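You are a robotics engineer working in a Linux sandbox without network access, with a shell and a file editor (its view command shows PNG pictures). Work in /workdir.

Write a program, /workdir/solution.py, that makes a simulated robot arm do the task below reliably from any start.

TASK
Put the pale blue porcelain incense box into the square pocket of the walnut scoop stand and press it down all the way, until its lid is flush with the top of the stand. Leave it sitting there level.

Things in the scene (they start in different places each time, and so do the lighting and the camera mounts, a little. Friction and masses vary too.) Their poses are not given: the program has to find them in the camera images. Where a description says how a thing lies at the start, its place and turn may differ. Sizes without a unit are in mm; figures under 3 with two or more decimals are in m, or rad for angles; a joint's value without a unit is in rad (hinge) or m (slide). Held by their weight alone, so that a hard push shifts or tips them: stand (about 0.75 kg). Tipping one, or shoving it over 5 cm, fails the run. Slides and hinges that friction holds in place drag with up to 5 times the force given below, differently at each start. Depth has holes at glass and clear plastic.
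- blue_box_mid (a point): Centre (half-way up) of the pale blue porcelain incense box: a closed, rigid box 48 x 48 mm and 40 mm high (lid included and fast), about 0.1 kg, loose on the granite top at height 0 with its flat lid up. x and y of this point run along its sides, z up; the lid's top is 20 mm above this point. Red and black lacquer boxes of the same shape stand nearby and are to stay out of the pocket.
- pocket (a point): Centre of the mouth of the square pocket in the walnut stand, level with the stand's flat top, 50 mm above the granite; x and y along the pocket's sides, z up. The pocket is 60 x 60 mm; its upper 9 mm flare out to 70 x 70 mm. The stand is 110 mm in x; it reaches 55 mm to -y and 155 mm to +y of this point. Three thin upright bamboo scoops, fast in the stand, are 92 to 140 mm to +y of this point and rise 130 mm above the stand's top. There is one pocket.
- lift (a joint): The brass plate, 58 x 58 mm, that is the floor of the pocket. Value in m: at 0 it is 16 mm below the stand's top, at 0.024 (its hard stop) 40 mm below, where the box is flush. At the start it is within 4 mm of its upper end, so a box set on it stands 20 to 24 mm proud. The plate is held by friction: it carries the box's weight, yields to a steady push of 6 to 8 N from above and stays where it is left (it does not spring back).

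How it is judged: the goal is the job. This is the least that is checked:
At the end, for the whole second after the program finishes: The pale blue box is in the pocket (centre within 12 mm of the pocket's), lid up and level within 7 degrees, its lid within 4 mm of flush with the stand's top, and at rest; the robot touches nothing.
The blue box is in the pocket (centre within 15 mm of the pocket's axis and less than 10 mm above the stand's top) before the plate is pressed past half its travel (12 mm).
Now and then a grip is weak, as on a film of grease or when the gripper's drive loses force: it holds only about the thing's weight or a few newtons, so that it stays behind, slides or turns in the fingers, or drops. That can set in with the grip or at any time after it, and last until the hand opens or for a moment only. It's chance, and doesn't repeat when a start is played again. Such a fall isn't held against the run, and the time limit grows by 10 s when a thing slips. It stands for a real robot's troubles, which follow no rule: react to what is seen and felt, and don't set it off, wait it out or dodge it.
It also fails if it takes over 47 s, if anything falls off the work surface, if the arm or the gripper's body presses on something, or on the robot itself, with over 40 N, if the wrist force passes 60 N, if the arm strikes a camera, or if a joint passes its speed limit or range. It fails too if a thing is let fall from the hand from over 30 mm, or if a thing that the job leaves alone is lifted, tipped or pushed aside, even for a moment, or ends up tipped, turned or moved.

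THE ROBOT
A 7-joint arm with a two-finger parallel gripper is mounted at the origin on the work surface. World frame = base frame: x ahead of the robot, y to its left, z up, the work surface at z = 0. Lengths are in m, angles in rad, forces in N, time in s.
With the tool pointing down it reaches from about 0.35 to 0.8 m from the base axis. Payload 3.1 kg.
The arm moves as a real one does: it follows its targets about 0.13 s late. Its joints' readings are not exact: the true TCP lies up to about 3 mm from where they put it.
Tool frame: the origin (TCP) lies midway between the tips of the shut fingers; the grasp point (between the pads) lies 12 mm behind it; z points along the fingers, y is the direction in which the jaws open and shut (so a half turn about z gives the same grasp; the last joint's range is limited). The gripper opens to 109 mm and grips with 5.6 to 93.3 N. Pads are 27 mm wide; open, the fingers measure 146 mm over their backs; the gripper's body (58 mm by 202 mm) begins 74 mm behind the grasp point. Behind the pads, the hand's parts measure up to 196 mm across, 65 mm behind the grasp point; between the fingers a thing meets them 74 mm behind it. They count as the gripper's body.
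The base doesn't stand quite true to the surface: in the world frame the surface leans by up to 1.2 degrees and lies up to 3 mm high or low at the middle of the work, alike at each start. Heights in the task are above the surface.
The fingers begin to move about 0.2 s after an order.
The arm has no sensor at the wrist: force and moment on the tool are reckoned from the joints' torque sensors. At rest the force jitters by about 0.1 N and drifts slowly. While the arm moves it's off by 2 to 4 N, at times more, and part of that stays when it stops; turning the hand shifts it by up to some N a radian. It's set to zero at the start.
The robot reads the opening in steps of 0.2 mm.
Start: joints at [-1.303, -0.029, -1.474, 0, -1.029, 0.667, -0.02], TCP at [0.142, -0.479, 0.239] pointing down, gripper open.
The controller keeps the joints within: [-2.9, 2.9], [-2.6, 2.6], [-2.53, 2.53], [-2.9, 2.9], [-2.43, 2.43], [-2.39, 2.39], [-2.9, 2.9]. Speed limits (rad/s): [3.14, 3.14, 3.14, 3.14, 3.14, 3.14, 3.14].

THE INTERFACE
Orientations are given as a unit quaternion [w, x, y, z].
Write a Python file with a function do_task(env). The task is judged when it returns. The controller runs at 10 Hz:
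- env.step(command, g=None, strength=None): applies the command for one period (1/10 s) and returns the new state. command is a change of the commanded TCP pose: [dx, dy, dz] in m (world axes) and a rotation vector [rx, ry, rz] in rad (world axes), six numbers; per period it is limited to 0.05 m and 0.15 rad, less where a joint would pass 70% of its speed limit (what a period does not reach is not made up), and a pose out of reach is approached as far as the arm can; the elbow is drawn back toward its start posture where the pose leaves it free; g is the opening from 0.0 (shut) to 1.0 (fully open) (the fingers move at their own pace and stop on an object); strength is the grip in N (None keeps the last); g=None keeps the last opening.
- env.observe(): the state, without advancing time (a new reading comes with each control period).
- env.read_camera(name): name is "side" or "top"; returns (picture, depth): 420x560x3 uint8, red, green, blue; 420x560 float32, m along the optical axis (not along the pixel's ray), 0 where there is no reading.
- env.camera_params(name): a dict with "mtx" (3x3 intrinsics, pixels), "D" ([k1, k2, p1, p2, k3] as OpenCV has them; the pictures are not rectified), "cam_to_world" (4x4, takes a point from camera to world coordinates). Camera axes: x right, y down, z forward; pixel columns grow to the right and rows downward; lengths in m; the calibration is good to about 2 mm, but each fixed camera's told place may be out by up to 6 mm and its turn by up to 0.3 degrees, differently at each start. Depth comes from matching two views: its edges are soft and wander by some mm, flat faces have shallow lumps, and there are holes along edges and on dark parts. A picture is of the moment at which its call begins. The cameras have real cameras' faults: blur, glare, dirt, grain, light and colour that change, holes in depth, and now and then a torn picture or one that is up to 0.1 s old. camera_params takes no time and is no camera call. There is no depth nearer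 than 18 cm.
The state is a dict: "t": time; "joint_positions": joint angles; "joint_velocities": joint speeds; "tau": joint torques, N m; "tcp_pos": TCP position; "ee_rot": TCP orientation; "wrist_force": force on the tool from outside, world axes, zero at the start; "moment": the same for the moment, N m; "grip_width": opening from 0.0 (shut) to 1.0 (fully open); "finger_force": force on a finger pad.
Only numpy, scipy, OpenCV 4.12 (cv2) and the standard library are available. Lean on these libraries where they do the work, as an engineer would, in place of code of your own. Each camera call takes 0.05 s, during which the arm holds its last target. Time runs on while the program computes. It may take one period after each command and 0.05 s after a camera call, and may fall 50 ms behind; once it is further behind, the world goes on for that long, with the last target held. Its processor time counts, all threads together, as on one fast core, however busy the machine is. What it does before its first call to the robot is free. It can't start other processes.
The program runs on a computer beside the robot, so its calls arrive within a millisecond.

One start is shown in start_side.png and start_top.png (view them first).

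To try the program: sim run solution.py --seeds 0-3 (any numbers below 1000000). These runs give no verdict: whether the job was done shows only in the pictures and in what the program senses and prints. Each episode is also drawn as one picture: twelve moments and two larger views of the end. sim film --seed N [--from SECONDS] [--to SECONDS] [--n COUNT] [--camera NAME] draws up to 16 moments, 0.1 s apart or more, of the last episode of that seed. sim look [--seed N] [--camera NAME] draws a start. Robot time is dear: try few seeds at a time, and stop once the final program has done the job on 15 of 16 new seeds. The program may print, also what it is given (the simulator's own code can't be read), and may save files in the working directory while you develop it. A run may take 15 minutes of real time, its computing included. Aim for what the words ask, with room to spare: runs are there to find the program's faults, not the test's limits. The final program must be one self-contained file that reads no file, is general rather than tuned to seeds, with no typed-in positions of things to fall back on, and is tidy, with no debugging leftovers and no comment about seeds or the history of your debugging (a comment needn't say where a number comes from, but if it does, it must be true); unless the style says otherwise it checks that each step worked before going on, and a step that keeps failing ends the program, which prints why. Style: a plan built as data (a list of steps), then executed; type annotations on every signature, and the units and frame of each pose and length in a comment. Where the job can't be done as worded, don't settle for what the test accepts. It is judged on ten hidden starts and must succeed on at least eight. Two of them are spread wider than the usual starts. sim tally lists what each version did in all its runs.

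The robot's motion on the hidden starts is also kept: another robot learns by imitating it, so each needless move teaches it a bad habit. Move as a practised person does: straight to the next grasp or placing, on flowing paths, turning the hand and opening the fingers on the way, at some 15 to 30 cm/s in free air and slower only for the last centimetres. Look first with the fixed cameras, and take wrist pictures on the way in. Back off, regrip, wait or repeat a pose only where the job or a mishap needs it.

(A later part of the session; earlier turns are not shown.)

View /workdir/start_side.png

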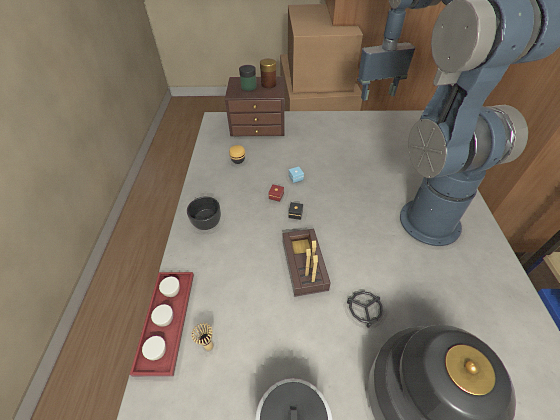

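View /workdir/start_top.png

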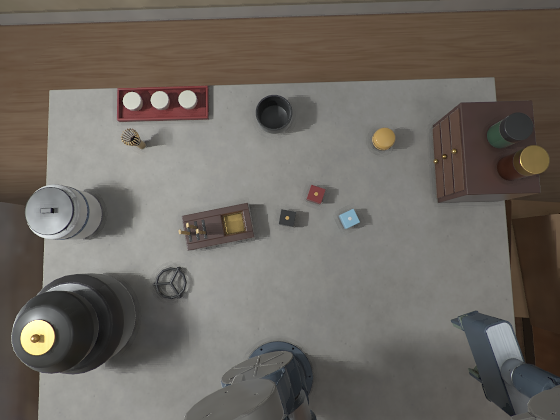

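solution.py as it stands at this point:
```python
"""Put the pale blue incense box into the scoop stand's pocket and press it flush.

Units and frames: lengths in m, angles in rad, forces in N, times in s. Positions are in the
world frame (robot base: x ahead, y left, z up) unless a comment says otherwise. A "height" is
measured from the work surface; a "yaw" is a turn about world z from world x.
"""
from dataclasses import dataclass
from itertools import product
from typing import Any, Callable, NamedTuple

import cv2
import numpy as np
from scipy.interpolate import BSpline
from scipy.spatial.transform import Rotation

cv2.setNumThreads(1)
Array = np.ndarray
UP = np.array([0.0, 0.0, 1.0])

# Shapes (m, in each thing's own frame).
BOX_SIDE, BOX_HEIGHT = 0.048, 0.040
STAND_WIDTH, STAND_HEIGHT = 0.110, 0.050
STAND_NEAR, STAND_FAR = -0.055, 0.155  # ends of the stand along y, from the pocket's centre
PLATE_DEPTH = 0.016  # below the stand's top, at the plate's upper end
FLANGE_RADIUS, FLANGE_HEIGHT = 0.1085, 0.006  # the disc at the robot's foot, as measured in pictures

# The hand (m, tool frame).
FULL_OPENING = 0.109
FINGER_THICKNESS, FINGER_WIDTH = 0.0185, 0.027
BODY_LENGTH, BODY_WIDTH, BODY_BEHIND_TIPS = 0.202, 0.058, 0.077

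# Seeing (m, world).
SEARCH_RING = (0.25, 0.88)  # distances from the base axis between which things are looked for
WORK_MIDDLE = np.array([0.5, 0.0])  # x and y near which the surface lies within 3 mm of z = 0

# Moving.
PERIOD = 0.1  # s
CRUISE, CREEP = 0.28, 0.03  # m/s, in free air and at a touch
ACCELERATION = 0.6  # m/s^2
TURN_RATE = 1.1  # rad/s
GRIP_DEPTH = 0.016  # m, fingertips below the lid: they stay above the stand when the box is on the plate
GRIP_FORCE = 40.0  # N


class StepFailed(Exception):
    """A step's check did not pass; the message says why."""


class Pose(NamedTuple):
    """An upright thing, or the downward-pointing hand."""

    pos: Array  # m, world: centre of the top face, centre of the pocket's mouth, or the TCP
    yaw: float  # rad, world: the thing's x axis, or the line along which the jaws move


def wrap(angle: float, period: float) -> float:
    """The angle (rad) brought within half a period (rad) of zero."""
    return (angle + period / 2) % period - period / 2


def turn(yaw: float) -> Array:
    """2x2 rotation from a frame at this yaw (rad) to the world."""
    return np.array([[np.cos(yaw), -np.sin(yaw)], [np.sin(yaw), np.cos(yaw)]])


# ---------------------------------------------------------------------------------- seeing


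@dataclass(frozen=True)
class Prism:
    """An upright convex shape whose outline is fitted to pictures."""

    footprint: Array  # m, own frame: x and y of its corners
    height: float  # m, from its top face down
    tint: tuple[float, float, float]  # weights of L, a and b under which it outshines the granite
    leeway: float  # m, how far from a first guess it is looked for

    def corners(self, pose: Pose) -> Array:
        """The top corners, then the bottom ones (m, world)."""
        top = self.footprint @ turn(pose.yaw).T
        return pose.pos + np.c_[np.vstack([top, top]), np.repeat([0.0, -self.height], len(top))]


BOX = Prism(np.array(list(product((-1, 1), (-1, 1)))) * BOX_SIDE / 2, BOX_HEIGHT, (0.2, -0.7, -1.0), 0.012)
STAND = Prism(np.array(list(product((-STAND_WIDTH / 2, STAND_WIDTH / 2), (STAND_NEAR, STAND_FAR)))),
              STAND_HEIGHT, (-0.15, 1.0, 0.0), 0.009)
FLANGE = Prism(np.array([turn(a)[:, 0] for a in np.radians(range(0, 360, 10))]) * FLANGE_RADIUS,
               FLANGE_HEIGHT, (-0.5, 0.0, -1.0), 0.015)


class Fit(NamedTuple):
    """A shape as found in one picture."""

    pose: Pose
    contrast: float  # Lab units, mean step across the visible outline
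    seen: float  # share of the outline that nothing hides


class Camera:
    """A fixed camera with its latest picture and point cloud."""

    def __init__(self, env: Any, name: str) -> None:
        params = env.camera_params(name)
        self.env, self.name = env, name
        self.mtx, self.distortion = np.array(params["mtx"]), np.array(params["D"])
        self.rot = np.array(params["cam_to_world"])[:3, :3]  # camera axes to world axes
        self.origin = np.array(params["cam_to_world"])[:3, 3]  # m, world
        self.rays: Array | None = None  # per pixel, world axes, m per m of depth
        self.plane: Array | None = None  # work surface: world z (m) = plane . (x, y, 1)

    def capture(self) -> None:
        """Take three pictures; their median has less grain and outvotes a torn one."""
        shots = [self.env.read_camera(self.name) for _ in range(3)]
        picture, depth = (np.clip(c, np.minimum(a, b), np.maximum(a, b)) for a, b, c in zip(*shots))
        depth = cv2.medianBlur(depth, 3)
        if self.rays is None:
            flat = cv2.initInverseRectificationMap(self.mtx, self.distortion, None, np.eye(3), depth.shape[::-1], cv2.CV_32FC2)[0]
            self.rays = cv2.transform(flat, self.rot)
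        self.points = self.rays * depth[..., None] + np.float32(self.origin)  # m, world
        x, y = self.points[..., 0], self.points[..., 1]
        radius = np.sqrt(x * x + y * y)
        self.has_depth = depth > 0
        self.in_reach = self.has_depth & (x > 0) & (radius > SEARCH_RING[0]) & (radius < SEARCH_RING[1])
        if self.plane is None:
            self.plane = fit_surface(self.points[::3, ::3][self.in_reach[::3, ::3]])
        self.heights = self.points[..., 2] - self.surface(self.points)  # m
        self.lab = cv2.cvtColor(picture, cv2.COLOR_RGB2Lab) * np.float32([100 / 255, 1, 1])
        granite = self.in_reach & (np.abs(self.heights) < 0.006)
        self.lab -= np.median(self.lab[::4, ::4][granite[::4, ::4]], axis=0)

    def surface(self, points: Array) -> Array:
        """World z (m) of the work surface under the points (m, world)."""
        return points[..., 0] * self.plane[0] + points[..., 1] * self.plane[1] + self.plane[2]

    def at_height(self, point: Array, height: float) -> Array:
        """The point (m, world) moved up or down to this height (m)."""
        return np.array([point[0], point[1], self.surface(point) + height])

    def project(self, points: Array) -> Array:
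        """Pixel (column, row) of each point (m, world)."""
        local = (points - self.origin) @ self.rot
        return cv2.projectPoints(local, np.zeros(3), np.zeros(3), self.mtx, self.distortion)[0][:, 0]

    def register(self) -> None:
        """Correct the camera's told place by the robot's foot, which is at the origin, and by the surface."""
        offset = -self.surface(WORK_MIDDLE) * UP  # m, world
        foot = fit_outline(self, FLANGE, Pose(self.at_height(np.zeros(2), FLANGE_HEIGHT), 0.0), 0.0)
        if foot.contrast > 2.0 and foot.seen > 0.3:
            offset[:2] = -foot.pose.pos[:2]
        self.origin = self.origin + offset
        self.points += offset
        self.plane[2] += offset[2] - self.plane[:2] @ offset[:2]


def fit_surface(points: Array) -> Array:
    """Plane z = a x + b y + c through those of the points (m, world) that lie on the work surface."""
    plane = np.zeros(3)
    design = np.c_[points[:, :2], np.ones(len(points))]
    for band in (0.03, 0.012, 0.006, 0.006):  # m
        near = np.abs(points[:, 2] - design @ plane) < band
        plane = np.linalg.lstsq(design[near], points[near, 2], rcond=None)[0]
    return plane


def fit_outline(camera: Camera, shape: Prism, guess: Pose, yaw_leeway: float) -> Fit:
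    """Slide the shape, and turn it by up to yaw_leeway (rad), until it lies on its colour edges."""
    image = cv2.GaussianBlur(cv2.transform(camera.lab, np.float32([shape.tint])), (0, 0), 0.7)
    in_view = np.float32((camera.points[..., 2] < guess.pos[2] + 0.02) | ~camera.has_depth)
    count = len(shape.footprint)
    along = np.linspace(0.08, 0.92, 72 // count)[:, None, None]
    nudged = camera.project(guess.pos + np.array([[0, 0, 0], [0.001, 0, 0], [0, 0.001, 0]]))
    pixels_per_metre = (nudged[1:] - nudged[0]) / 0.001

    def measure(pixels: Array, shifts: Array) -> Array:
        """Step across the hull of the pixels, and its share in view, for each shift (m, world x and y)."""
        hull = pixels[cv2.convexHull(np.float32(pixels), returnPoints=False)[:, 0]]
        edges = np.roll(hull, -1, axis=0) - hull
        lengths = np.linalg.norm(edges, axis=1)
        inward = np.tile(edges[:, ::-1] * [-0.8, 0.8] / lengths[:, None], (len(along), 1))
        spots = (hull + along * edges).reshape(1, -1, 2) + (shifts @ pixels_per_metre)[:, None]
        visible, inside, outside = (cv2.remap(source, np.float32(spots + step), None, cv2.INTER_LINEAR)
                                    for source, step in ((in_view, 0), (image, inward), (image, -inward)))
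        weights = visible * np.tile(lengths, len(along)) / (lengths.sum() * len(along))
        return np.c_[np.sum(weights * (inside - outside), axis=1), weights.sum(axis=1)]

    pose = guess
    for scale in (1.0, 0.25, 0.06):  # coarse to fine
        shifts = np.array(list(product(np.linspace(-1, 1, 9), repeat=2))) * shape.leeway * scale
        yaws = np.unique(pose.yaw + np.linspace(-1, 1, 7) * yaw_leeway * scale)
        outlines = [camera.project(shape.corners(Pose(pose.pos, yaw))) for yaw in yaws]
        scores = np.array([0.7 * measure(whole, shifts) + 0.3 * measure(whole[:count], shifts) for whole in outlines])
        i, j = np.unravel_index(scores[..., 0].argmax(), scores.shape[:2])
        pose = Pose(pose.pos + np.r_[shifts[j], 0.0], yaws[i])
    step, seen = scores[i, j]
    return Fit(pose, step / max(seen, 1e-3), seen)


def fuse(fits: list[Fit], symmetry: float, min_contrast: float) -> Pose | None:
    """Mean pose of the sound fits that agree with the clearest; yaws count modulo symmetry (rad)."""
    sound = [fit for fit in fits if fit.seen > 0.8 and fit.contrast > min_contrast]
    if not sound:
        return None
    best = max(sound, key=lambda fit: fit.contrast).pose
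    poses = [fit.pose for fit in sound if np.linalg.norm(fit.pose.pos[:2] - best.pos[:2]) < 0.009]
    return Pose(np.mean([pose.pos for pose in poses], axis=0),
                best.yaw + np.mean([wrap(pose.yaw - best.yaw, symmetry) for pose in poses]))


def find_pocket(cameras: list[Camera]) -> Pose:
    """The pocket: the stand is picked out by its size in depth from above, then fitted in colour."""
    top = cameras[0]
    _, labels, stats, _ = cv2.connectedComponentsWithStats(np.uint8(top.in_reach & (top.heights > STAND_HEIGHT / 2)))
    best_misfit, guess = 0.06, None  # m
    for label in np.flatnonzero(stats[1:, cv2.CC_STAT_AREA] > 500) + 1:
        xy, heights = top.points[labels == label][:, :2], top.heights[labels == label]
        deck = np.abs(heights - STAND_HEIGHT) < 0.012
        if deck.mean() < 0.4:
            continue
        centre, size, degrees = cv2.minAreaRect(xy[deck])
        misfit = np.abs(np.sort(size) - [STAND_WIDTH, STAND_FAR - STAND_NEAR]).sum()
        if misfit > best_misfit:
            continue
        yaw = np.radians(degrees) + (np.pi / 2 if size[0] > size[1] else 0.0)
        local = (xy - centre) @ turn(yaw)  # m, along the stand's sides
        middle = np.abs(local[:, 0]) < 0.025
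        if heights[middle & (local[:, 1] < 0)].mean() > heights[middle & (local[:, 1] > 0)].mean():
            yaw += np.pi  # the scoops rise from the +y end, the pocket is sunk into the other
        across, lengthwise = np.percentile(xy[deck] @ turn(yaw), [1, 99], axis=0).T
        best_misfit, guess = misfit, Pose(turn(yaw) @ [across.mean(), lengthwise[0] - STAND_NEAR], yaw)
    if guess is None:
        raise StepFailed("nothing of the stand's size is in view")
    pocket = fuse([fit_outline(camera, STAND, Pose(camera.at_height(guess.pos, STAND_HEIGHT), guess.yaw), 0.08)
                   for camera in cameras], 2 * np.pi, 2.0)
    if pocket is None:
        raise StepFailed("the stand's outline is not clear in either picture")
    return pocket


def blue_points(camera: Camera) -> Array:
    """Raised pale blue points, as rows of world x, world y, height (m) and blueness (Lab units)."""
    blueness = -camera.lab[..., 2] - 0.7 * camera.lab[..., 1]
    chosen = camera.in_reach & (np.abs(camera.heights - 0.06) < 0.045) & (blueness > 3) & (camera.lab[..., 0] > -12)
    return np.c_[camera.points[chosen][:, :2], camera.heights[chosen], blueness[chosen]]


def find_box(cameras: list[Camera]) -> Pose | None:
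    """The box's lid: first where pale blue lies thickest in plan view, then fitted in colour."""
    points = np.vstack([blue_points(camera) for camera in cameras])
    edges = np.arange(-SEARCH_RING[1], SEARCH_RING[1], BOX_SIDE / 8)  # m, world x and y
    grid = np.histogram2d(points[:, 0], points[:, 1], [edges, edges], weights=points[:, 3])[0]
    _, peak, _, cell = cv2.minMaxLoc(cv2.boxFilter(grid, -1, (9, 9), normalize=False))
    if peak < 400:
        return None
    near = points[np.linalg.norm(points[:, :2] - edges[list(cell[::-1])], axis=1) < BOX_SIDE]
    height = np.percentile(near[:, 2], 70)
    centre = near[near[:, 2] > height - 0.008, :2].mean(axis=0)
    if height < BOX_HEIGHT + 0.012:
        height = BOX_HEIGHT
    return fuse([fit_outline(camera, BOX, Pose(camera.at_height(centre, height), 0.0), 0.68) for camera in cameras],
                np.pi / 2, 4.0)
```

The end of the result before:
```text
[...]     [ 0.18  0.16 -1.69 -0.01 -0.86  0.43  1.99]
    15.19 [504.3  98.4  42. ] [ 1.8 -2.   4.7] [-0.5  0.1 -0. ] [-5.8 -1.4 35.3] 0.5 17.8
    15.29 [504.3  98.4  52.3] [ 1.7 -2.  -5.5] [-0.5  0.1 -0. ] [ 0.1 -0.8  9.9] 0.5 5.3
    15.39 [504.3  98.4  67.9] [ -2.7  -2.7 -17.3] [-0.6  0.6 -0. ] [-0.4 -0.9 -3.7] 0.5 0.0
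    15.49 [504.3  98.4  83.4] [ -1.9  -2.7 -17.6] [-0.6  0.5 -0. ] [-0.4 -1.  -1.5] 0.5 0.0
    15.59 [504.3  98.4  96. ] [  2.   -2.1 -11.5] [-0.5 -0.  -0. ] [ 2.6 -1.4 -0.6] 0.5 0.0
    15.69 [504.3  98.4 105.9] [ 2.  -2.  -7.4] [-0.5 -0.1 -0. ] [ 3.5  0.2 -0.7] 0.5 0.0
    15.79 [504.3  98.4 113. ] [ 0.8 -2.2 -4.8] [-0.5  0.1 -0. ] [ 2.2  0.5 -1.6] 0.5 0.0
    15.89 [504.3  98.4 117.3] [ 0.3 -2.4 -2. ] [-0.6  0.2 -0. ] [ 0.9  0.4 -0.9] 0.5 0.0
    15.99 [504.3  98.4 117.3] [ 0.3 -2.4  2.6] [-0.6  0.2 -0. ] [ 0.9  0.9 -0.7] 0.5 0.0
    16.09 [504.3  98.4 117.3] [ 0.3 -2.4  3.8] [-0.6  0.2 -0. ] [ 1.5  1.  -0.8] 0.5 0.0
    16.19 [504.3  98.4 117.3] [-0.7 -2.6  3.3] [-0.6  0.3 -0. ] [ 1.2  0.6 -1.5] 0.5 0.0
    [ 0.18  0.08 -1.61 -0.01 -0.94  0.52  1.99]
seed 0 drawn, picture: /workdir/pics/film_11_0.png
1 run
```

```bash
cd /workdir; python - <<'E'
s=open('dev/part1.py').read()
s=s.replace("from dataclasses import dataclass\n","from collections import Counter\nfrom dataclasses import dataclass\nfrom enum import Enum\n")
s=s.replace("from scipy.interpolate import BSpline\n","from scipy.interpolate import BPoly\n")
s=s.replace("PLATE_DEPTH = 0.016  # below the stand's top, at the plate's upper end\n","PLATE_TRAVEL = 0.024  # also the most that the box stands proud before it is pressed\n")
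a=s.index("# Moving."); b=s.index("class StepFailed")
s=s[:a]+'''# Moving.
START_TARGET = np.array([0.142, -0.479, 0.239])  # m, world: the controller's TCP target at the start
PERIOD = 0.1  # s
CRUISE = 0.28  # m/s
ACCELERATION, SIDEWAYS_ACCELERATION = 0.7, 1.2  # m/s^2
TURN_RATE = 1.1  # rad/s
WRIST_RANGE = 2.7  # rad, the part of the last joint's range that is used
GRIP_DEPTH = 0.016  # m, fingertips below the lid: they stay above the stand when the box is on the plate
GRIP_FORCE = 25.0  # N
BUMP_FORCE = 18.0  # N, more than the force reading is off by in free air
TOUCH_FORCE = 4.5  # N
MAX_PRESS = 47.0  # N, between the plate's greatest drag and the wrist's limit
STIFFNESS = 7000.0  # N/m, of the arm when it presses down, as measured
MAX_FAILURES = 4  # of any one step


'''+s[b:]
open('dev/part1.py','w').write(s)
E
cat > dev/part2.py <<'E'
# ---------------------------------------------------------------------------------- moving


def hand_rotation(yaw: float) -> Rotation:
    """Tool frame to world for a hand that points down with its jaws along this yaw (rad)."""
    return Rotation.from_euler("xz", [np.pi, yaw + np.pi / 2])


def rounded(points: list[Array]) -> Array:
    """Close-set points (m, world) along the polyline, with its corners rounded off."""
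    points = points[:1] + [b for a, b in zip(points, points[1:]) if np.linalg.norm(b - a) > 1e-5]
    pieces = [points[0]]
    for before, corner, after in zip(points, points[1:], points[2:]):
        first, last = (corner + (end - corner) * min(0.5, 0.12 / np.linalg.norm(end - corner)) for end in (before, after))
        pieces.append(BPoly(np.array([first, corner, last])[:, None], [0, 1])(np.linspace(0, 1, 100)))
    line = np.vstack(pieces + [points[-1]])
    distance = np.r_[0, np.cumsum(np.linalg.norm(np.diff(line, axis=0), axis=1))]
    even = np.linspace(0, distance[-1], max(8, int(distance[-1] / 0.002)))
    return np.column_stack([np.interp(even, distance, column) for column in line.T])


def trajectory(start: Pose, points: list[Array], yaw: float, speed: float, creep: float) -> list[Pose]:
    """One hand pose per period, from the start (at speed, m/s) by way of the points (m, world) to the yaw (rad).

    With creep > 0 (m), that much of the path's end is taken at a touching pace.
    """
    path = rounded([start.pos] + points)
    spacing = max(np.linalg.norm(path[1] - path[0]), 1e-6)  # m
    done = spacing * np.arange(len(path))  # m
    left = done[-1] - done  # m
    turning = np.interp(done, [min(0.05, 0.25 * done[-1]), max(done[-1] - 0.06, 0.7 * done[-1])], [0, 1])
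    yaws = start.yaw + (yaw - start.yaw) * turning ** 2 * (3 - 2 * turning)
    curvature = np.linalg.norm(np.gradient(np.gradient(path, spacing, axis=0), spacing, axis=0), axis=1)
    limit = np.min([np.full(len(path), CRUISE),
                    np.sqrt(SIDEWAYS_ACCELERATION / (curvature + 1e-6)),
                    TURN_RATE / (np.abs(np.gradient(yaws, spacing)) + 1e-6),
                    0.018 + 2.8 * np.maximum(left - creep, 0) if creep else 0.04 + 5.0 * left], axis=0)
    limit[0] = min(limit[0], max(speed, 0.02))
    speeds = np.sqrt(np.min(limit ** 2 + 2 * ACCELERATION * np.abs(done[:, None] - done), axis=1))
    times = np.r_[0, np.cumsum(2 * spacing / (speeds[1:] + speeds[:-1]))]
    ticks = np.linspace(0, times[-1], int(np.ceil(times[-1] / PERIOD)) + 1)[1:]
    samples = np.column_stack([np.interp(ticks, times, column) for column in (*path.T, yaws)])
    return [Pose(sample[:3], sample[3]) for sample in samples]


class Arm:
    """The arm and hand, driven by absolute targets."""

    def __init__(self, env: Any) -> None:
        self.env, self.state = env, env.observe()
        jaws = Rotation.from_quat(self.state["ee_rot"], scalar_first=True).apply([0, 1, 0])
        self.target = Pose(START_TARGET, np.arctan2(jaws[1], jaws[0]))
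        self.velocity = np.zeros(3)  # m/s, world: of the target
        self.opening = FULL_OPENING  # m, as ordered
        self.forces = [np.array(self.state["wrist_force"])]  # N, world: one per period

    @property
    def pos(self) -> Array:
        """The TCP as read (m, world)."""
        return np.array(self.state["tcp_pos"])

    @property
    def gap(self) -> float:
        """The opening as read (m)."""
        return self.state["grip_width"] * FULL_OPENING

    def jolt(self) -> Array:
        """The force on the tool less its recent level (N, world), which takes out the reading's drift."""
        return self.forces[-1] - np.median(self.forces[-8:], axis=0)

    def send(self, target: Pose) -> None:
        """Go toward the target for one period."""
        shift = target.pos - self.target.pos
        self.state = self.env.step(np.r_[shift, 0.0, 0.0, target.yaw - self.target.yaw],
                                   g=self.opening / FULL_OPENING, strength=GRIP_FORCE)
        self.target, self.velocity = target, shift / PERIOD
        self.forces.append(np.array(self.state["wrist_force"]))

    def follow(self, points: list[Array], yaw: float, creep: float = 0.0, until: Callable[[], bool] = bool) -> bool:
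        """Flow by way of the points (m, world) to the yaw (rad); returns whether until() cut the move short."""
        for pose in trajectory(self.target, points, yaw, 0.0, creep):
            self.send(pose)
            if until():
                return True
            if np.linalg.norm(self.jolt()) > BUMP_FORCE and self.jolt() @ self.velocity < 0:
                self.send(Pose(self.pos, self.target.yaw))
                raise StepFailed("the hand ran into something")
        return False

    def brake(self) -> None:
        """Come smoothly to rest."""
        while np.linalg.norm(self.velocity) > 0.08:
            self.send(Pose(self.target.pos + 0.5 * PERIOD * self.velocity, self.target.yaw))

    def wait(self, ready: Callable[[], bool], timeout: float) -> bool:
        """Hold the target until ready(), for at most timeout (s); returns whether it came true."""
        for _ in range(round(timeout / PERIOD)):
            if ready():
                return True
            self.send(self.target)
        return ready()

    def open_to(self, opening: float) -> None:
        """Open the fingers to this width (m) where the hand is."""
        def parted() -> bool:
            return self.gap > opening - 0.006

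        self.opening = opening
        if not self.wait(parted, 1.5):
            raise StepFailed("the fingers did not open")

    def wrist_angle(self, pos: Array, yaw: float) -> float:
        """The last joint's angle (rad) that a hand at this place (m, world) and yaw (rad) would need."""
        swing = np.arctan2(pos[1], pos[0]) - np.arctan2(self.target.pos[1], self.target.pos[0])
        return self.state["joint_positions"][6] + swing - (yaw - self.target.yaw)


# ---------------------------------------------------------------------------------- the job


class Stage(Enum):
    """What is known of the box."""

    UNSEEN = "nothing has been looked at"
    LOST = "a step failed, so it may have moved"
    LOOSE = "it is outside the pocket"
    SEATED = "it is on the plate"
    FLUSH = "it is pressed home"


class Grasp(NamedTuple):
    """How the box is to be taken and set down."""

    pick_yaw: float  # rad, world
    place_yaw: float  # rad, world
    opening: float  # m


@dataclass
class Job:
    """What the steps share."""

    arm: Arm
    cameras: list[Camera]  # top, side
    stage: Stage = Stage.UNSEEN
    pocket: Pose | None = None
    box: Pose | None = None
    obstacles: Array | None = None  # m, world: points on everything but the box
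    grasp: Grasp | None = None


def clearance(obstacles: Array, hand: Pose, opening: float) -> float:
    """Least level distance (m) from the obstacles (m, world) to a hand with this opening (m)."""
    local = np.abs((obstacles[:, :2] - hand.pos[:2]) @ turn(hand.yaw))  # m, along and across the jaws
    parts = ((0.0, opening + 2 * FINGER_THICKNESS, FINGER_WIDTH), (BODY_BEHIND_TIPS, BODY_LENGTH, BODY_WIDTH))
    return min(np.linalg.norm(np.maximum(local[obstacles[:, 2] > hand.pos[2] + rise - 0.005] - [length / 2, width / 2], 0),
                              axis=1).min(initial=1.0) for rise, length, width in parts)


def choose_grasp(job: Job) -> Grasp:
    """The grasp with room for the fingers that needs least turning.

    At the pocket the jaws lie across the stand, which keeps the hand's long body off the scoops.
    """
    arm, tips = job.arm, job.box.pos - GRIP_DEPTH * UP
    near = job.obstacles[np.linalg.norm(job.obstacles[:, :2] - tips[:2], axis=1) < 0.15]
    options = []
    for quarters, opening in product(range(-2, 3), (0.074, 0.066, 0.060)):
        pick = arm.target.yaw + wrap(job.box.yaw - arm.target.yaw, np.pi / 2) + quarters * np.pi / 2
        room = clearance(near, Pose(tips, pick), opening)
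        for halves in (-1, 0, 1):
            place = pick + wrap(job.pocket.yaw - pick, np.pi) + halves * np.pi
            wrist = max(abs(arm.wrist_angle(tips, pick)), abs(arm.wrist_angle(job.pocket.pos, place)))
            if room > 0.001 and wrist < WRIST_RANGE:
                cost = 0.5 * abs(pick - arm.target.yaw) + abs(place - pick) + 300 * max(0.012 - room, 0) - 80 * opening
                options.append((cost, Grasp(pick, place, opening)))
    if not options:
        raise StepFailed("there is no room for the hand at the box")
    return min(options)[1]


def survey(job: Job) -> None:
    """Find the pocket, the box and what stands about, before the arm moves."""
    for camera in job.cameras:
        camera.capture()
        camera.register()
    job.pocket, job.box = find_pocket(job.cameras), find_box(job.cameras)
    if job.box is None:
        raise StepFailed("the pale blue box is not in view")
    top = job.cameras[0]
    raised = top.points[top.in_reach & (top.heights > 0.02) & (top.heights < 0.2)]
    job.obstacles = raised[np.abs((raised[:, :2] - job.box.pos[:2]) @ turn(job.box.yaw)).max(axis=1) > BOX_SIDE / 2 + 0.012]
    job.stage = Stage.LOOSE


def look_again(job: Job) -> None:
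    """After a mishap: let go, rise, and back out of the cameras' way only as far as it takes to see the box."""
    arm = job.arm
    if arm.gap > BOX_SIDE - 0.01:
        arm.open_to(max(arm.opening, BOX_SIDE + 0.016))
    raised = np.r_[arm.target.pos[:2], max(arm.target.pos[2], 0.13)]
    for lookout in (raised, raised + 0.45 * (START_TARGET - raised), START_TARGET):
        arm.follow([lookout], arm.target.yaw)
        arm.send(arm.target)
        for camera in job.cameras:
            camera.capture()
        job.box = find_box(job.cameras)
        if job.box is not None:
            break
    else:
        raise StepFailed("the pale blue box is not in view")
    job.pocket = fuse([fit_outline(camera, STAND, job.pocket, 0.08) for camera in job.cameras], 2 * np.pi, 2.0) or job.pocket
    if not any(shows_lid(camera, job.box) for camera in job.cameras):
        raise StepFailed("the box does not lie lid up")
    offset = job.box.pos - job.pocket.pos
    job.stage = Stage.SEATED if np.linalg.norm(offset[:2]) < 0.012 and offset[2] < PLATE_TRAVEL + 0.005 else Stage.LOOSE


def reach(job: Job) -> None:
    """Bring the open fingers down on either side of the box."""
    arm, tips = job.arm, job.box.pos - GRIP_DEPTH * UP
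    job.grasp = choose_grasp(job)
    arm.opening = job.grasp.opening
    arm.follow([tips + 0.10 * UP, tips], job.grasp.pick_yaw)


def grip(job: Job) -> None:
    """Close on the box; a grip that feels weak is taken once more."""
    arm = job.arm

    def firm() -> bool:
        return arm.state["finger_force"] > GRIP_FORCE / 2

    for last_try in (False, True):
        arm.opening = 0.0
        if arm.wait(firm, 0.8) or last_try or not holds_box(arm):
            break
        arm.open_to(job.grasp.opening)
    if not holds_box(arm):
        raise StepFailed(f"the fingers closed to {arm.gap * 1000:.0f} mm, which is not the box's width")


def holds_box(arm: Arm) -> bool:
    """Whether the fingers stand as far apart as the box is wide."""
    return abs(arm.gap - BOX_SIDE) < 0.004


def carry(job: Job) -> None:
    """Lift the box over whatever is in between, and lower it into the pocket until it meets the plate."""
    arm, start = job.arm, job.arm.target.pos
    end = job.pocket.pos + 0.002 * UP  # m, world: the lowest that the fingertips go
    line = (end - start)[:2]
    share = np.clip((job.obstacles[:, :2] - start[:2]) @ line / (line @ line + 1e-9), 0, 1)
    passed = job.obstacles[np.linalg.norm(job.obstacles[:, :2] - start[:2] - share[:, None] * line, axis=1) < 0.055]
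    level = max(passed[:, 2].max(initial=end[2]) + 0.028 + BOX_HEIGHT - GRIP_DEPTH, start[2] + 0.03)  # m, world z

    def over_pocket() -> bool:
        return np.linalg.norm((arm.pos - end)[:2]) < 0.005

    def lost_or_landed() -> bool:
        return not holds_box(arm) or (over_pocket() and arm.jolt()[2] > TOUCH_FORCE)

    arm.follow([np.r_[start[:2], level], np.r_[end[:2], level], end], job.grasp.place_yaw, 0.008, lost_or_landed)
    if not holds_box(arm):
        arm.brake()
        raise StepFailed("the box slipped from the fingers")


def release(job: Job) -> None:
    """Let go of the box."""
    job.arm.open_to(BOX_SIDE + 0.016)
    job.stage = Stage.SEATED


def poise(job: Job) -> None:
    """Bring the fingertips just above the lid and shut them."""
    arm = job.arm

    def nearly_shut() -> bool:
        return arm.gap < 0.02

    hover = job.pocket.pos + (PLATE_TRAVEL + 0.007) * UP
    if np.linalg.norm((arm.target.pos - hover)[:2]) < 0.005:
        arm.follow([np.r_[hover[:2], max(hover[2], arm.pos[2] + GRIP_DEPTH + 0.007)]], job.grasp.place_yaw)
    else:
        arm.opening = 0.0
        arm.follow([hover + 0.07 * UP, hover], job.grasp.place_yaw)
    arm.opening = 0.0
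    if not arm.wait(nearly_shut, 1.0):
        raise StepFailed("the box stands too high: the fingers closed on it")


def press(job: Job) -> None:
    """Push the lid down until the force rises above the plate's drag, which marks the hard stop."""
    arm = job.arm
    unloaded = np.median(arm.forces[-3:], axis=0)[2]  # N
    drag = []  # N, felt while the plate slides
    while True:
        force = arm.forces[-1][2] - unloaded  # N
        proud = arm.pos[2] - job.pocket.pos[2]  # m, fingertips above the stand's top
        if force > TOUCH_FORCE and proud > PLATE_TRAVEL + 0.005:
            raise StepFailed("the box is not down on the plate")
        if proud < -0.01:
            raise StepFailed("the pocket is empty")
        if force > MAX_PRESS or (proud < 0.004 and force > np.median(drag[-8:] or [MAX_PRESS]) + 10):
            break
        stride = np.clip(min((MAX_PRESS + 6 - force) / STIFFNESS / 3, 0.3 * proud), 0.0003, 0.003)
        if force < MAX_PRESS - 15:
            stride = max(stride, 0.001)
        before = arm.pos[2]
        arm.send(Pose(arm.target.pos - stride * UP, arm.target.yaw))
        if force > TOUCH_FORCE and before - arm.pos[2] > stride / 2:
            drag.append(force)
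    if proud > 0.004:
        raise StepFailed(f"the lid stopped {proud * 1000:.0f} mm above the stand's top")
    job.stage = Stage.FLUSH


def withdraw(job: Job) -> None:
    """Lift the hand clear."""
    arm = job.arm
    arm.follow([np.r_[arm.target.pos[:2], job.pocket.pos[2] + 0.06]], arm.target.yaw)
    if arm.pos[2] < job.pocket.pos[2] + 0.03:
        raise StepFailed("the hand did not come clear")


class Step(NamedTuple):
    """One entry of the plan."""

    name: str
    action: Callable[[Job], None]  # raises StepFailed if its check does not pass
    stage: Stage  # it is done only at this stage
    on_failure: Stage  # the stage from which the plan is taken up again


PLAN = [
    Step("survey the table", survey, Stage.UNSEEN, Stage.UNSEEN),
    Step("look for the box again", look_again, Stage.LOST, Stage.LOST),
    Step("reach for the box", reach, Stage.LOOSE, Stage.LOST),
    Step("grip the box", grip, Stage.LOOSE, Stage.LOST),
    Step("carry the box into the pocket", carry, Stage.LOOSE, Stage.LOST),
    Step("release the box", release, Stage.LOOSE, Stage.LOST),
    Step("poise above the lid", poise, Stage.SEATED, Stage.LOST),
    Step("press the box flush", press, Stage.SEATED, Stage.LOST),
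    Step("withdraw", withdraw, Stage.FLUSH, Stage.FLUSH),
]


def do_task(env: Any) -> None:
    """Execute the plan, taking it up again after a failed step until one has failed too often."""
    job = Job(Arm(env), [Camera(env, "top"), Camera(env, "side")])
    failures: Counter[str] = Counter()
    while True:
        try:
            for step in PLAN:
                if step.stage is job.stage:
                    step.action(job)
        except StepFailed as reason:
            failures[step.name] += 1
            print(f"'{step.name}' failed at {job.arm.state['t']:.1f} s: {reason}")
            if failures[step.name] == MAX_FAILURES:
                print(f"Giving up: '{step.name}' has failed {MAX_FAILURES} times.")
                return
            job.stage = step.on_failure
        else:
            print("The box is in the pocket and pressed down to the stop.")
            return
E
cat >> dev/part1.py <<'E'
def shows_lid(camera: Camera, box: Pose) -> bool:
    """Whether the top face bears the lid's white spot: a centre less blue than all around it."""
    ring = np.array([np.r_[turn(angle)[:, 0], 0.0] for angle in np.radians(range(0, 360, 45))]) * 0.014  # m
    pixels = np.float32(camera.project(box.pos + np.vstack([np.zeros(3), ring])))
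    blueness = cv2.remap(camera.lab, pixels[None], None, cv2.INTER_LINEAR)[0] @ [0.0, -0.7, -1.0]
    return bool(blueness[0] < 0.75 * blueness[1:].min())


E
cat > dev/log.py <<'E'

_do=do_task
def do_task(env):
    import pickle,time
    L=[];F=[];M=[]
    class W:
        def observe(s): return env.observe()
        def camera_params(s,n): return env.camera_params(n)
        def read_camera(s,n):
            r=env.read_camera(n); F.append((n,len(L),r)); return r
        def step(s,c,g=None,strength=None):
            st=env.step(c,g=g,strength=strength); L.append((np.array(c),g,st,M[-1][0])); return st
    def wrapstep(p):
        def f(job):
            M.append((p.action.__name__,job)); p.action(job)
        return p._replace(action=f)
    PLAN[:]=[wrapstep(p) for p in PLAN]
    try: _do(W())
    finally:
        job=M[-1][1]
        name='/workdir/dev/log_%d_%d.pkl'%(job.pocket.pos[0]*1e3,job.pocket.pos[1]*1e3)
        pickle.dump(dict(L=L,F=F,pocket=tuple(job.pocket),par={n:env.camera_params(n) for n in('top','side')}),open(name,'wb'))
        P=[l[2] for l in L if l[3]=='press']; C=[l[2] for l in L if l[3]=='carry']
        print(name,'grasp',np.degrees(job.grasp[:2]).round(),job.grasp[2])
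        if P: print('seat z %.1f fxy %.1f | press end %.1f drag %.1f fmax %.1f'%((C[-1]['tcp_pos'][2]-job.pocket.pos[2])*1e3,np.linalg.norm(C[-1]['wrist_force'][:2]),(P[-1]['tcp_pos'][2]-job.pocket.pos[2])*1e3,np.median([p['wrist_force'][2] for p in P]),P[-1]['wrist_force'][2]))
E
cat > dev/show.py <<'E'
import pickle,sys,numpy as np
np.set_printoptions(suppress=True,linewidth=200)
d=pickle.load(open(sys.argv[1],'rb')); p=np.array([.142,-.479,.239]); a,b=(map(float,sys.argv[2:4]) if len(sys.argv)>2 else (0,99))
print(d['pocket'])
for c,g,st,m in d['L']:
    p=p+c[:3]
    if a<=st['t']<=b: print('%.2f %-8s'%(st['t'],m),(st['tcp_pos']*1e3).round(1),((st['tcp_pos']-p)*1e3).round(1),'v%.0f'%(np.linalg.norm(c[:3])*1e3),st['wrist_force'].round(1),round(g*109),round(st['grip_width']*109,1),round(st['finger_force'],1))
E
cat > dev/mk.sh <<'E'
cd /workdir; cat dev/part1.py dev/part2.py > solution.py; cat solution.py dev/log.py > dev/run.py
E
sh dev/mk.sh; sim run dev/run.py --seeds 1-2
```

```text
seed 1: ran (11.52 s, 0.22 s of it while the program computed)
  peaks (forces smoothed over 0.04 s; joint_speed as a share of its limit): {'wrist_N': 19.58, 'joint_speed': 0.26}
  printed:
    The box is in the pocket and pressed down to the stop.
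    /workdir/dev/log_614_188.pkl grasp [ 1. 13.] 0.074
    seat z 5.3 fxy 3.2 | press end -2.4 drag 7.9 fmax 18.9
seed 2: ran (12.11 s, 0.21 s of it while the program computed)
  peaks (forces smoothed over 0.04 s; joint_speed as a share of its limit): {'wrist_N': 25.16, 'joint_speed': 0.23}
  printed:
    The box is in the pocket and pressed down to the stop.
    /workdir/dev/log_504_174.pkl grasp [  3. -12.] 0.074
    seat z 5.1 fxy 2.2 | press end -2.6 drag 8.9 fmax 21.7
seed 1 drawn, picture: /workdir/pics/film_13_1.png
seed 2 drawn, picture: /workdir/pics/film_13_2.png
2 run
```

```bash
cd /workdir; python dev/show.py dev/log_614_188.pkl
```

View /workdir/pics/film_13_1.png

```text
(array([0.6142257 , 0.18886582, 0.04841048]), np.float64(0.22143437898965143))
0.62 reach    [ 142.  -477.1  234.5] [-3.6 -2.  -3.5] v5 [-0.3 -0.3 -0. ] 74 109.1 0.0
0.72 reach    [ 144.7 -475.5  234.8] [-8.7 -9.2 -0.9] v12 [-1.6 -1.3 -0.4] 74 109.1 0.0
0.82 reach    [ 151.8 -468.1  234.1] [-14.  -15.5   2. ] v19 [-1.6  0.4 -0.4] 74 96.5 0.0
0.92 reach    [ 163.6 -455.4  231.7] [-18.9 -21.3   4.5] v25 [-1.2  1.   1.1] 74 78.8 0.0
1.02 reach    [ 179.4 -438.2  227.8] [-21.1 -24.1   5.8] v27 [-0.7 -0.2  1. ] 74 74.5 0.0
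1.12 reach    [ 197.2 -418.5  223. ] [-21.4 -24.5   6.3] v27 [ 0.9  0.4 -0.4] 74 74.0 0.0
1.22 reach    [ 215.3 -398.5  218. ] [-21.4 -24.5   6.6] v27 [0.2 0.7 1.6] 74 74.0 0.0
1.32 reach    [ 233.5 -378.5  212.9] [-21.3 -24.5   6.8] v27 [-0.2  0.9  1.7] 74 74.0 0.0
1.42 reach    [ 251.5 -358.5  207.7] [-21.3 -24.5   6.8] v27 [0.  0.1 0.6] 74 74.0 0.0
1.52 reach    [ 269.6 -338.5  202.5] [-21.3 -24.5   6.9] v27 [ 0.1 -0.1  0.6] 74 74.0 0.0
1.62 reach    [ 287.6 -318.5  197.3] [-21.4 -24.6   6.9] v27 [ 0.8  1.5 -0. ] 74 74.0 0.0
1.72 reach    [ 305.4 -298.2  192.1] [-21.6 -24.4   7. ] v27 [ 0.  -0.1  0.2] 74 74.0 0.0
1.82 reach    [ 322.8 -277.6  186.9] [-22.3 -23.8   7. ] v27 [-2.   0.3 -0.7] 74 74.0 0.0
1.92 reach    [ 341.3 -258.1  182.4] [-21.8 -24.3   7.9] v27 [-0.1 -0.9  1.1] 74 74.0 0.0
2.02 reach    [ 359.2 -238.   177.1] [-22.  -24.2   7.8] v27 [-0.4  1.   0.5] 74 74.0 0.0
2.12 reach    [ 376.5 -217.5  171. ] [-22.8 -23.7   6.9] v27 [-0.1 -0.7 -0.6] 74 74.0 0.0
2.22 reach    [ 394.  -197.3  165.3] [-23.3 -23.5   6.5] v27 [-0.1 -0.3 -0.3] 74 74.0 0.0
2.32 reach    [ 412.2 -177.5  160.1] [-23.2 -23.7   6.6] v27 [-1.5  0.9 -0.1] 74 74.0 0.0
2.42 reach    [ 430.7 -157.7  154.7] [-22.8 -24.    6.5] v27 [-0.5  1.2  0.3] 74 74.0 0.0
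2.52 reach    [ 448.8 -137.7  149.4] [-22.7 -23.9   6.8] v27 [-1.3  0.6 -0.2] 74 74.0 0.0
2.62 reach    [ 466.7 -117.7  143.7] [-22.5 -23.6   8.4] v27 [ 0.1  0.8 -0.5] 74 74.0 0.0
2.72 reach    [484.6 -98.  136.7] [-21.8 -23.   11.3] v27 [-0.7  1.3 -0.4] 74 74.0 0.0
2.82 reach    [502.  -78.9 127.3] [-20.2 -21.3  15.9] v27 [-0.5  1.   0.1] 74 74.0 0.0
2.92 reach    [517.9 -61.  114.3] [-15.3 -15.6  21.8] v25 [-0.5  0.7  0.4] 74 74.0 0.0
3.02 reach    [529.4 -47.3  96.2] [-6.7 -5.2 24.9] v22 [1.4 1.8 2. ] 74 74.0 0.0
3.12 reach    [534.  -41.3  75.3] [-2.1  0.8 24.2] v20 [0.8 1.7 0.1] 74 74.0 0.0
3.22 reach    [534.8 -40.6  55.3] [-1.3  1.5 17.7] v13 [0.9 1.  0.2] 74 74.0 0.0
3.32 reach    [533.5 -40.7  39.6] [-2.6  1.4 10.3] v8 [-1.   1.  -0.5] 74 74.0 0.0
3.42 reach    [534.9 -41.7  30.9] [-1.2  0.4  6.7] v5 [-0.8  1.1  0.3] 74 74.0 0.0
3.52 grip     [536.3 -42.2  26. ] [ 0.1 -0.2  1.8] v0 [ 0.3  1.6 -0.1] 0 74.0 0.0
3.62 grip     [535.8 -42.4  24.4] [-0.3 -0.3  0.2] v0 [ 0.1  1.9 -0.4] 0 74.0 0.0
3.72 grip     [537.1 -42.6  24.9] [ 1.  -0.6  0.7] v0 [ 0.4  1.7 -0.2] 0 61.7 0.0
3.82 grip     [536.6 -42.6  24.6] [ 0.5 -0.5  0.4] v0 [-0.5  2.3 -2.6] 0 47.7 25.0
3.92 carry    [536.9 -42.6  24.5] [ 0.8 -0.6 -5.2] v6 [-0.   2.3 -1.1] 0 47.7 25.0
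4.02 carry    [534.2 -42.3  25.9] [ -1.9  -0.2 -16.2] v12 [-0.6  2.2 -4.8] 0 47.7 25.0
4.12 carry    [532.4 -42.1  36.4] [ -3.7  -0.1 -24.8] v19 [-0.4  1.7 -5.4] 0 47.7 25.0
4.22 carry    [536.  -42.5  56.2] [ -1.4  -4.3 -21.7] v17 [-1.2  0.1 -3.4] 0 47.7 25.0
4.32 carry    [540.  -40.8  76. ] [ -2.6 -18.  -14.7] v21 [-1.  -1.4 -0.8] 0 47.7 25.0
4.42 carry    [543.9 -28.   89.5] [ -7.  -29.6  -9.3] v27 [-2.2 -2.2 -2.1] 0 47.7 25.0
4.52 carry    [550.7  -5.5  98.6] [ -9.  -33.2  -4.1] v28 [-0.4 -0.9 -1.7] 0 47.7 25.0
4.62 carry    [559.   20.7 103.8] [ -9.7 -33.5  -0.6] v28 [-1.1 -0.6 -0.6] 0 47.7 25.0
4.72 carry    [567.   47.4 105.3] [-10.6 -33.2   0.7] v28 [-0.5  1.  -1.7] 0 47.7 25.0
4.82 carry    [575.5  74.  105.4] [-11.1 -33.2   1.4] v28 [ 0.8  0.5 -1. ] 0 47.7 25.0
4.92 carry    [584.3 100.5 104.8] [-11.2 -32.8   2.6] v28 [-0.6 -0.3 -1.5] 0 47.7 25.0
5.02 carry    [593.1 126.7 103. ] [ -9.6 -28.    3.9] v23 [ 1.3  0.9 -0.2] 0 47.7 25.0
5.12 carry    [600.3 149.4  99.7] [ -7.7 -21.1   4.7] v17 [ 1.   2.3 -0. ] 0 47.7 25.0
5.22 carry    [605.6 166.8  95.2] [ -6.1 -14.8   5.7] v13 [ 1.1  2.7 -0.3] 0 47.7 25.0
5.32 carry    [609.9 178.9  89.8] [-4.  -9.   7.5] v10 [ 0.8  2.8 -0.1] 0 47.7 25.0
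5.42 carry    [612.5 185.5  83. ] [-1.7 -3.3  8. ] v7 [ 1.4  1.5 -0. ] 0 47.7 25.0
5.52 carry    [612.3 187.2  75.7] [-1.9 -1.6  6.3] v6 [-0.2  0.9 -1. ] 0 47.7 25.0
5.62 carry    [614.  187.4  70.7] [-0.3 -1.5  5.5] v4 [-0.5  0.5 -0.6] 0 47.7 25.0
5.72 carry    [614.3 187.7  66.5] [ 0.1 -1.2  4.5] v3 [-0.8  0.7 -0.8] 0 47.7 25.0
5.82 carry    [614.3 187.6  62.8] [ 0.  -1.3  3.3] v2 [-0.4 -0.  -0.7] 0 47.7 25.0
5.92 carry    [614.3 187.8  60. ] [ 0.  -1.   2.4] v2 [-0.8  0.5 -0.6] 0 47.7 25.0
6.02 carry    [614.4 188.1  57.9] [ 0.2 -0.8  2.1] v2 [-1.2  0.6 -0.8] 0 47.7 25.0
6.12 carry    [614.4 188.3  56. ] [ 0.2 -0.6  2. ] v2 [-0.9  0.5 -0.6] 0 47.7 25.0
6.22 carry    [614.3 188.4  54.2] [ 0.1 -0.5  2. ] v2 [-1.4  0.7 -0.7] 0 47.7 25.0
6.32 carry    [614.7 188.5  53.7] [ 0.5 -0.3  3.3] v2 [-3.2  0.5  7.3] 0 47.7 25.0
6.42 release  [615.2 188.7  52.2] [ 1.  -0.2  1.8] v0 [-2.4  0.6  6.8] 64 47.7 25.0
6.52 release  [615.2 188.7  51.3] [ 1.  -0.2  0.9] v0 [-1.8  0.5  6.4] 64 47.7 25.0
6.62 release  [614.7 188.6  50.2] [ 0.5 -0.3 -0.2] v0 [-1.   1.1  0.4] 64 59.1 0.0
6.72 poise    [614.4 188.5  49.8] [ 0.2 -0.4 -5.9] v5 [-0.6  1.3  0.5] 64 63.5 0.0
6.82 poise    [612.8 188.   51.4] [ -1.4  -0.8 -14.9] v11 [ 0.3  1.8 -1.2] 64 63.9 0.0
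6.92 poise    [611.9 187.9  60.4] [ -2.4  -1.  -14. ] v8 [-0.5  1.3 -1.4] 64 63.9 0.0
7.02 poise    [616.2 189.1  73.1] [ 2.   0.2 -6.3] v5 [2.4 0.7 1.4] 64 63.9 0.0
7.12 poise    [616.4 189.2  79.6] [2.2 0.3 0.2] v0 [0.6 0.2 0.9] 0 63.9 0.0
7.22 poise    [615.  188.7  79.6] [ 0.8 -0.1  0.2] v0 [0.9 0.2 0.1] 0 63.9 0.0
7.32 poise    [613.9 188.5  79.2] [-0.3 -0.4 -0.2] v0 [-0.1 -0.1  0.1] 0 51.6 0.0
7.42 poise    [614.6 188.6  79.8] [ 0.3 -0.2  0.4] v0 [ 0.2 -0.3  0.9] 0 32.3 0.0
7.52 poise    [613.9 188.5  79. ] [-0.3 -0.4 -0.4] v0 [-0.6 -0.   0.4] 0 12.4 0.0
7.62 press    [614.2 188.5  79.2] [ 0.  -0.4  2.3] v3 [-0.3  0.2  0.8] 0 1.6 0.0
7.72 press    [613.8 188.4  77.8] [-0.4 -0.5  3.4] v3 [0.2 0.2 1.5] 0 0.5 0.0
7.82 press    [613.5 188.3  74.6] [-0.8 -0.5  2.7] v2 [0.4 0.1 1.6] 0 0.5 0.0
7.92 press    [613.4 188.3  71.6] [-0.9 -0.6  2.2] v2 [ 0.2 -0.2  1. ] 0 0.5 0.0
8.02 press    [613.8 188.4  69.3] [-0.5 -0.4  2.4] v2 [ 1.2 -0.5  1.6] 0 0.5 0.0
8.12 press    [614.  188.5  67. ] [-0.2 -0.4  2.5] v2 [ 0.6 -0.1  2.1] 0 0.5 0.0
8.22 press    [614.  188.5  64.6] [-0.2 -0.4  2.6] v2 [0.5 0.2 6.8] 0 0.5 3.1
8.32 press    [614.6 188.6  63.5] [ 0.3 -0.2  3.7] v2 [-0.2 -0.3  8.4] 0 0.5 3.2
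8.42 press    [614.7 188.6  61.1] [ 0.5 -0.2  3.5] v2 [-0.3  0.2  7.9] 0 0.5 3.2
8.52 press    [614.7 188.6  59. ] [ 0.5 -0.2  3.5] v2 [-0.7  0.2  8.1] 0 0.5 3.2
8.62 press    [614.7 188.6  56.8] [ 0.5 -0.2  3.5] v2 [-0.9  0.2  7.9] 0 0.5 3.2
8.72 press    [614.7 188.6  54.6] [ 0.5 -0.3  3.4] v2 [-1.1  0.1  7.9] 0 0.5 3.2
8.82 press    [614.7 188.6  52.4] [ 0.5 -0.3  3.1] v2 [-1.   0.2  8. ] 0 0.5 3.2
8.92 press    [614.7 188.6  50.5] [ 0.5 -0.3  2.4] v1 [-1.3  0.2  8. ] 0 0.5 3.1
9.02 press    [614.7 188.5  49. ] [ 0.5 -0.3  1.9] v1 [-1.   0.1  7.3] 0 0.5 3.1
9.12 press    [614.7 188.6  48. ] [ 0.5 -0.3  1.9] v1 [-1.  -0.3  7.5] 0 0.5 3.1
9.22 press    [614.7 188.6  47. ] [ 0.5 -0.3  1.9] v1 [-0.9 -0.3  7.8] 0 0.5 3.1
9.32 press    [614.7 188.6  46.1] [ 0.4 -0.3  2. ] v1 [-1.6 -0.1 14. ] 0 0.5 6.9
9.42 press    [614.9 188.6  46.1] [ 0.7 -0.3  3. ] v1 [-2.4 -0.2 14.2] 0 0.5 6.4
9.52 press    [615.1 188.7  46. ] [ 0.8 -0.2  3.9] v1 [-3.2 -0.1 18.9] 0 0.5 8.6
9.62 withdraw [615.5 188.9  46. ] [ 1.3  0.  -0.5] v4 [-3.3  0.4 21.1] 0 0.5 9.8
9.72 withdraw [615.5 188.9  46.1] [  1.3   0.  -10.1] v10 [-0.4  1.2  7.7] 0 0.5 3.1
9.82 withdraw [611.4 187.8  49.4] [ -2.9  -1.1 -21.8] v15 [-2.1  0.6 -1.5] 0 0.5 0.0
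9.92 withdraw [612.  187.9  64.1] [ -2.2  -1.  -22.6] v16 [-1.6  0.8 -1.5] 0 0.5 0.0
10.02 withdraw [616.2 189.1  83.7] [  2.    0.2 -13.6] v10 [0.1 0.7 0.3] 0 0.5 0.0
10.12 withdraw [617.1 189.4  97. ] [ 2.9  0.5 -7. ] v7 [0.8 0.7 1.2] 0 0.5 0.0
10.22 withdraw [615.  188.8 102.8] [ 0.8 -0.1 -5.6] v4 [ 1.8 -0.1 -0.2] 0 0.5 0.0
```

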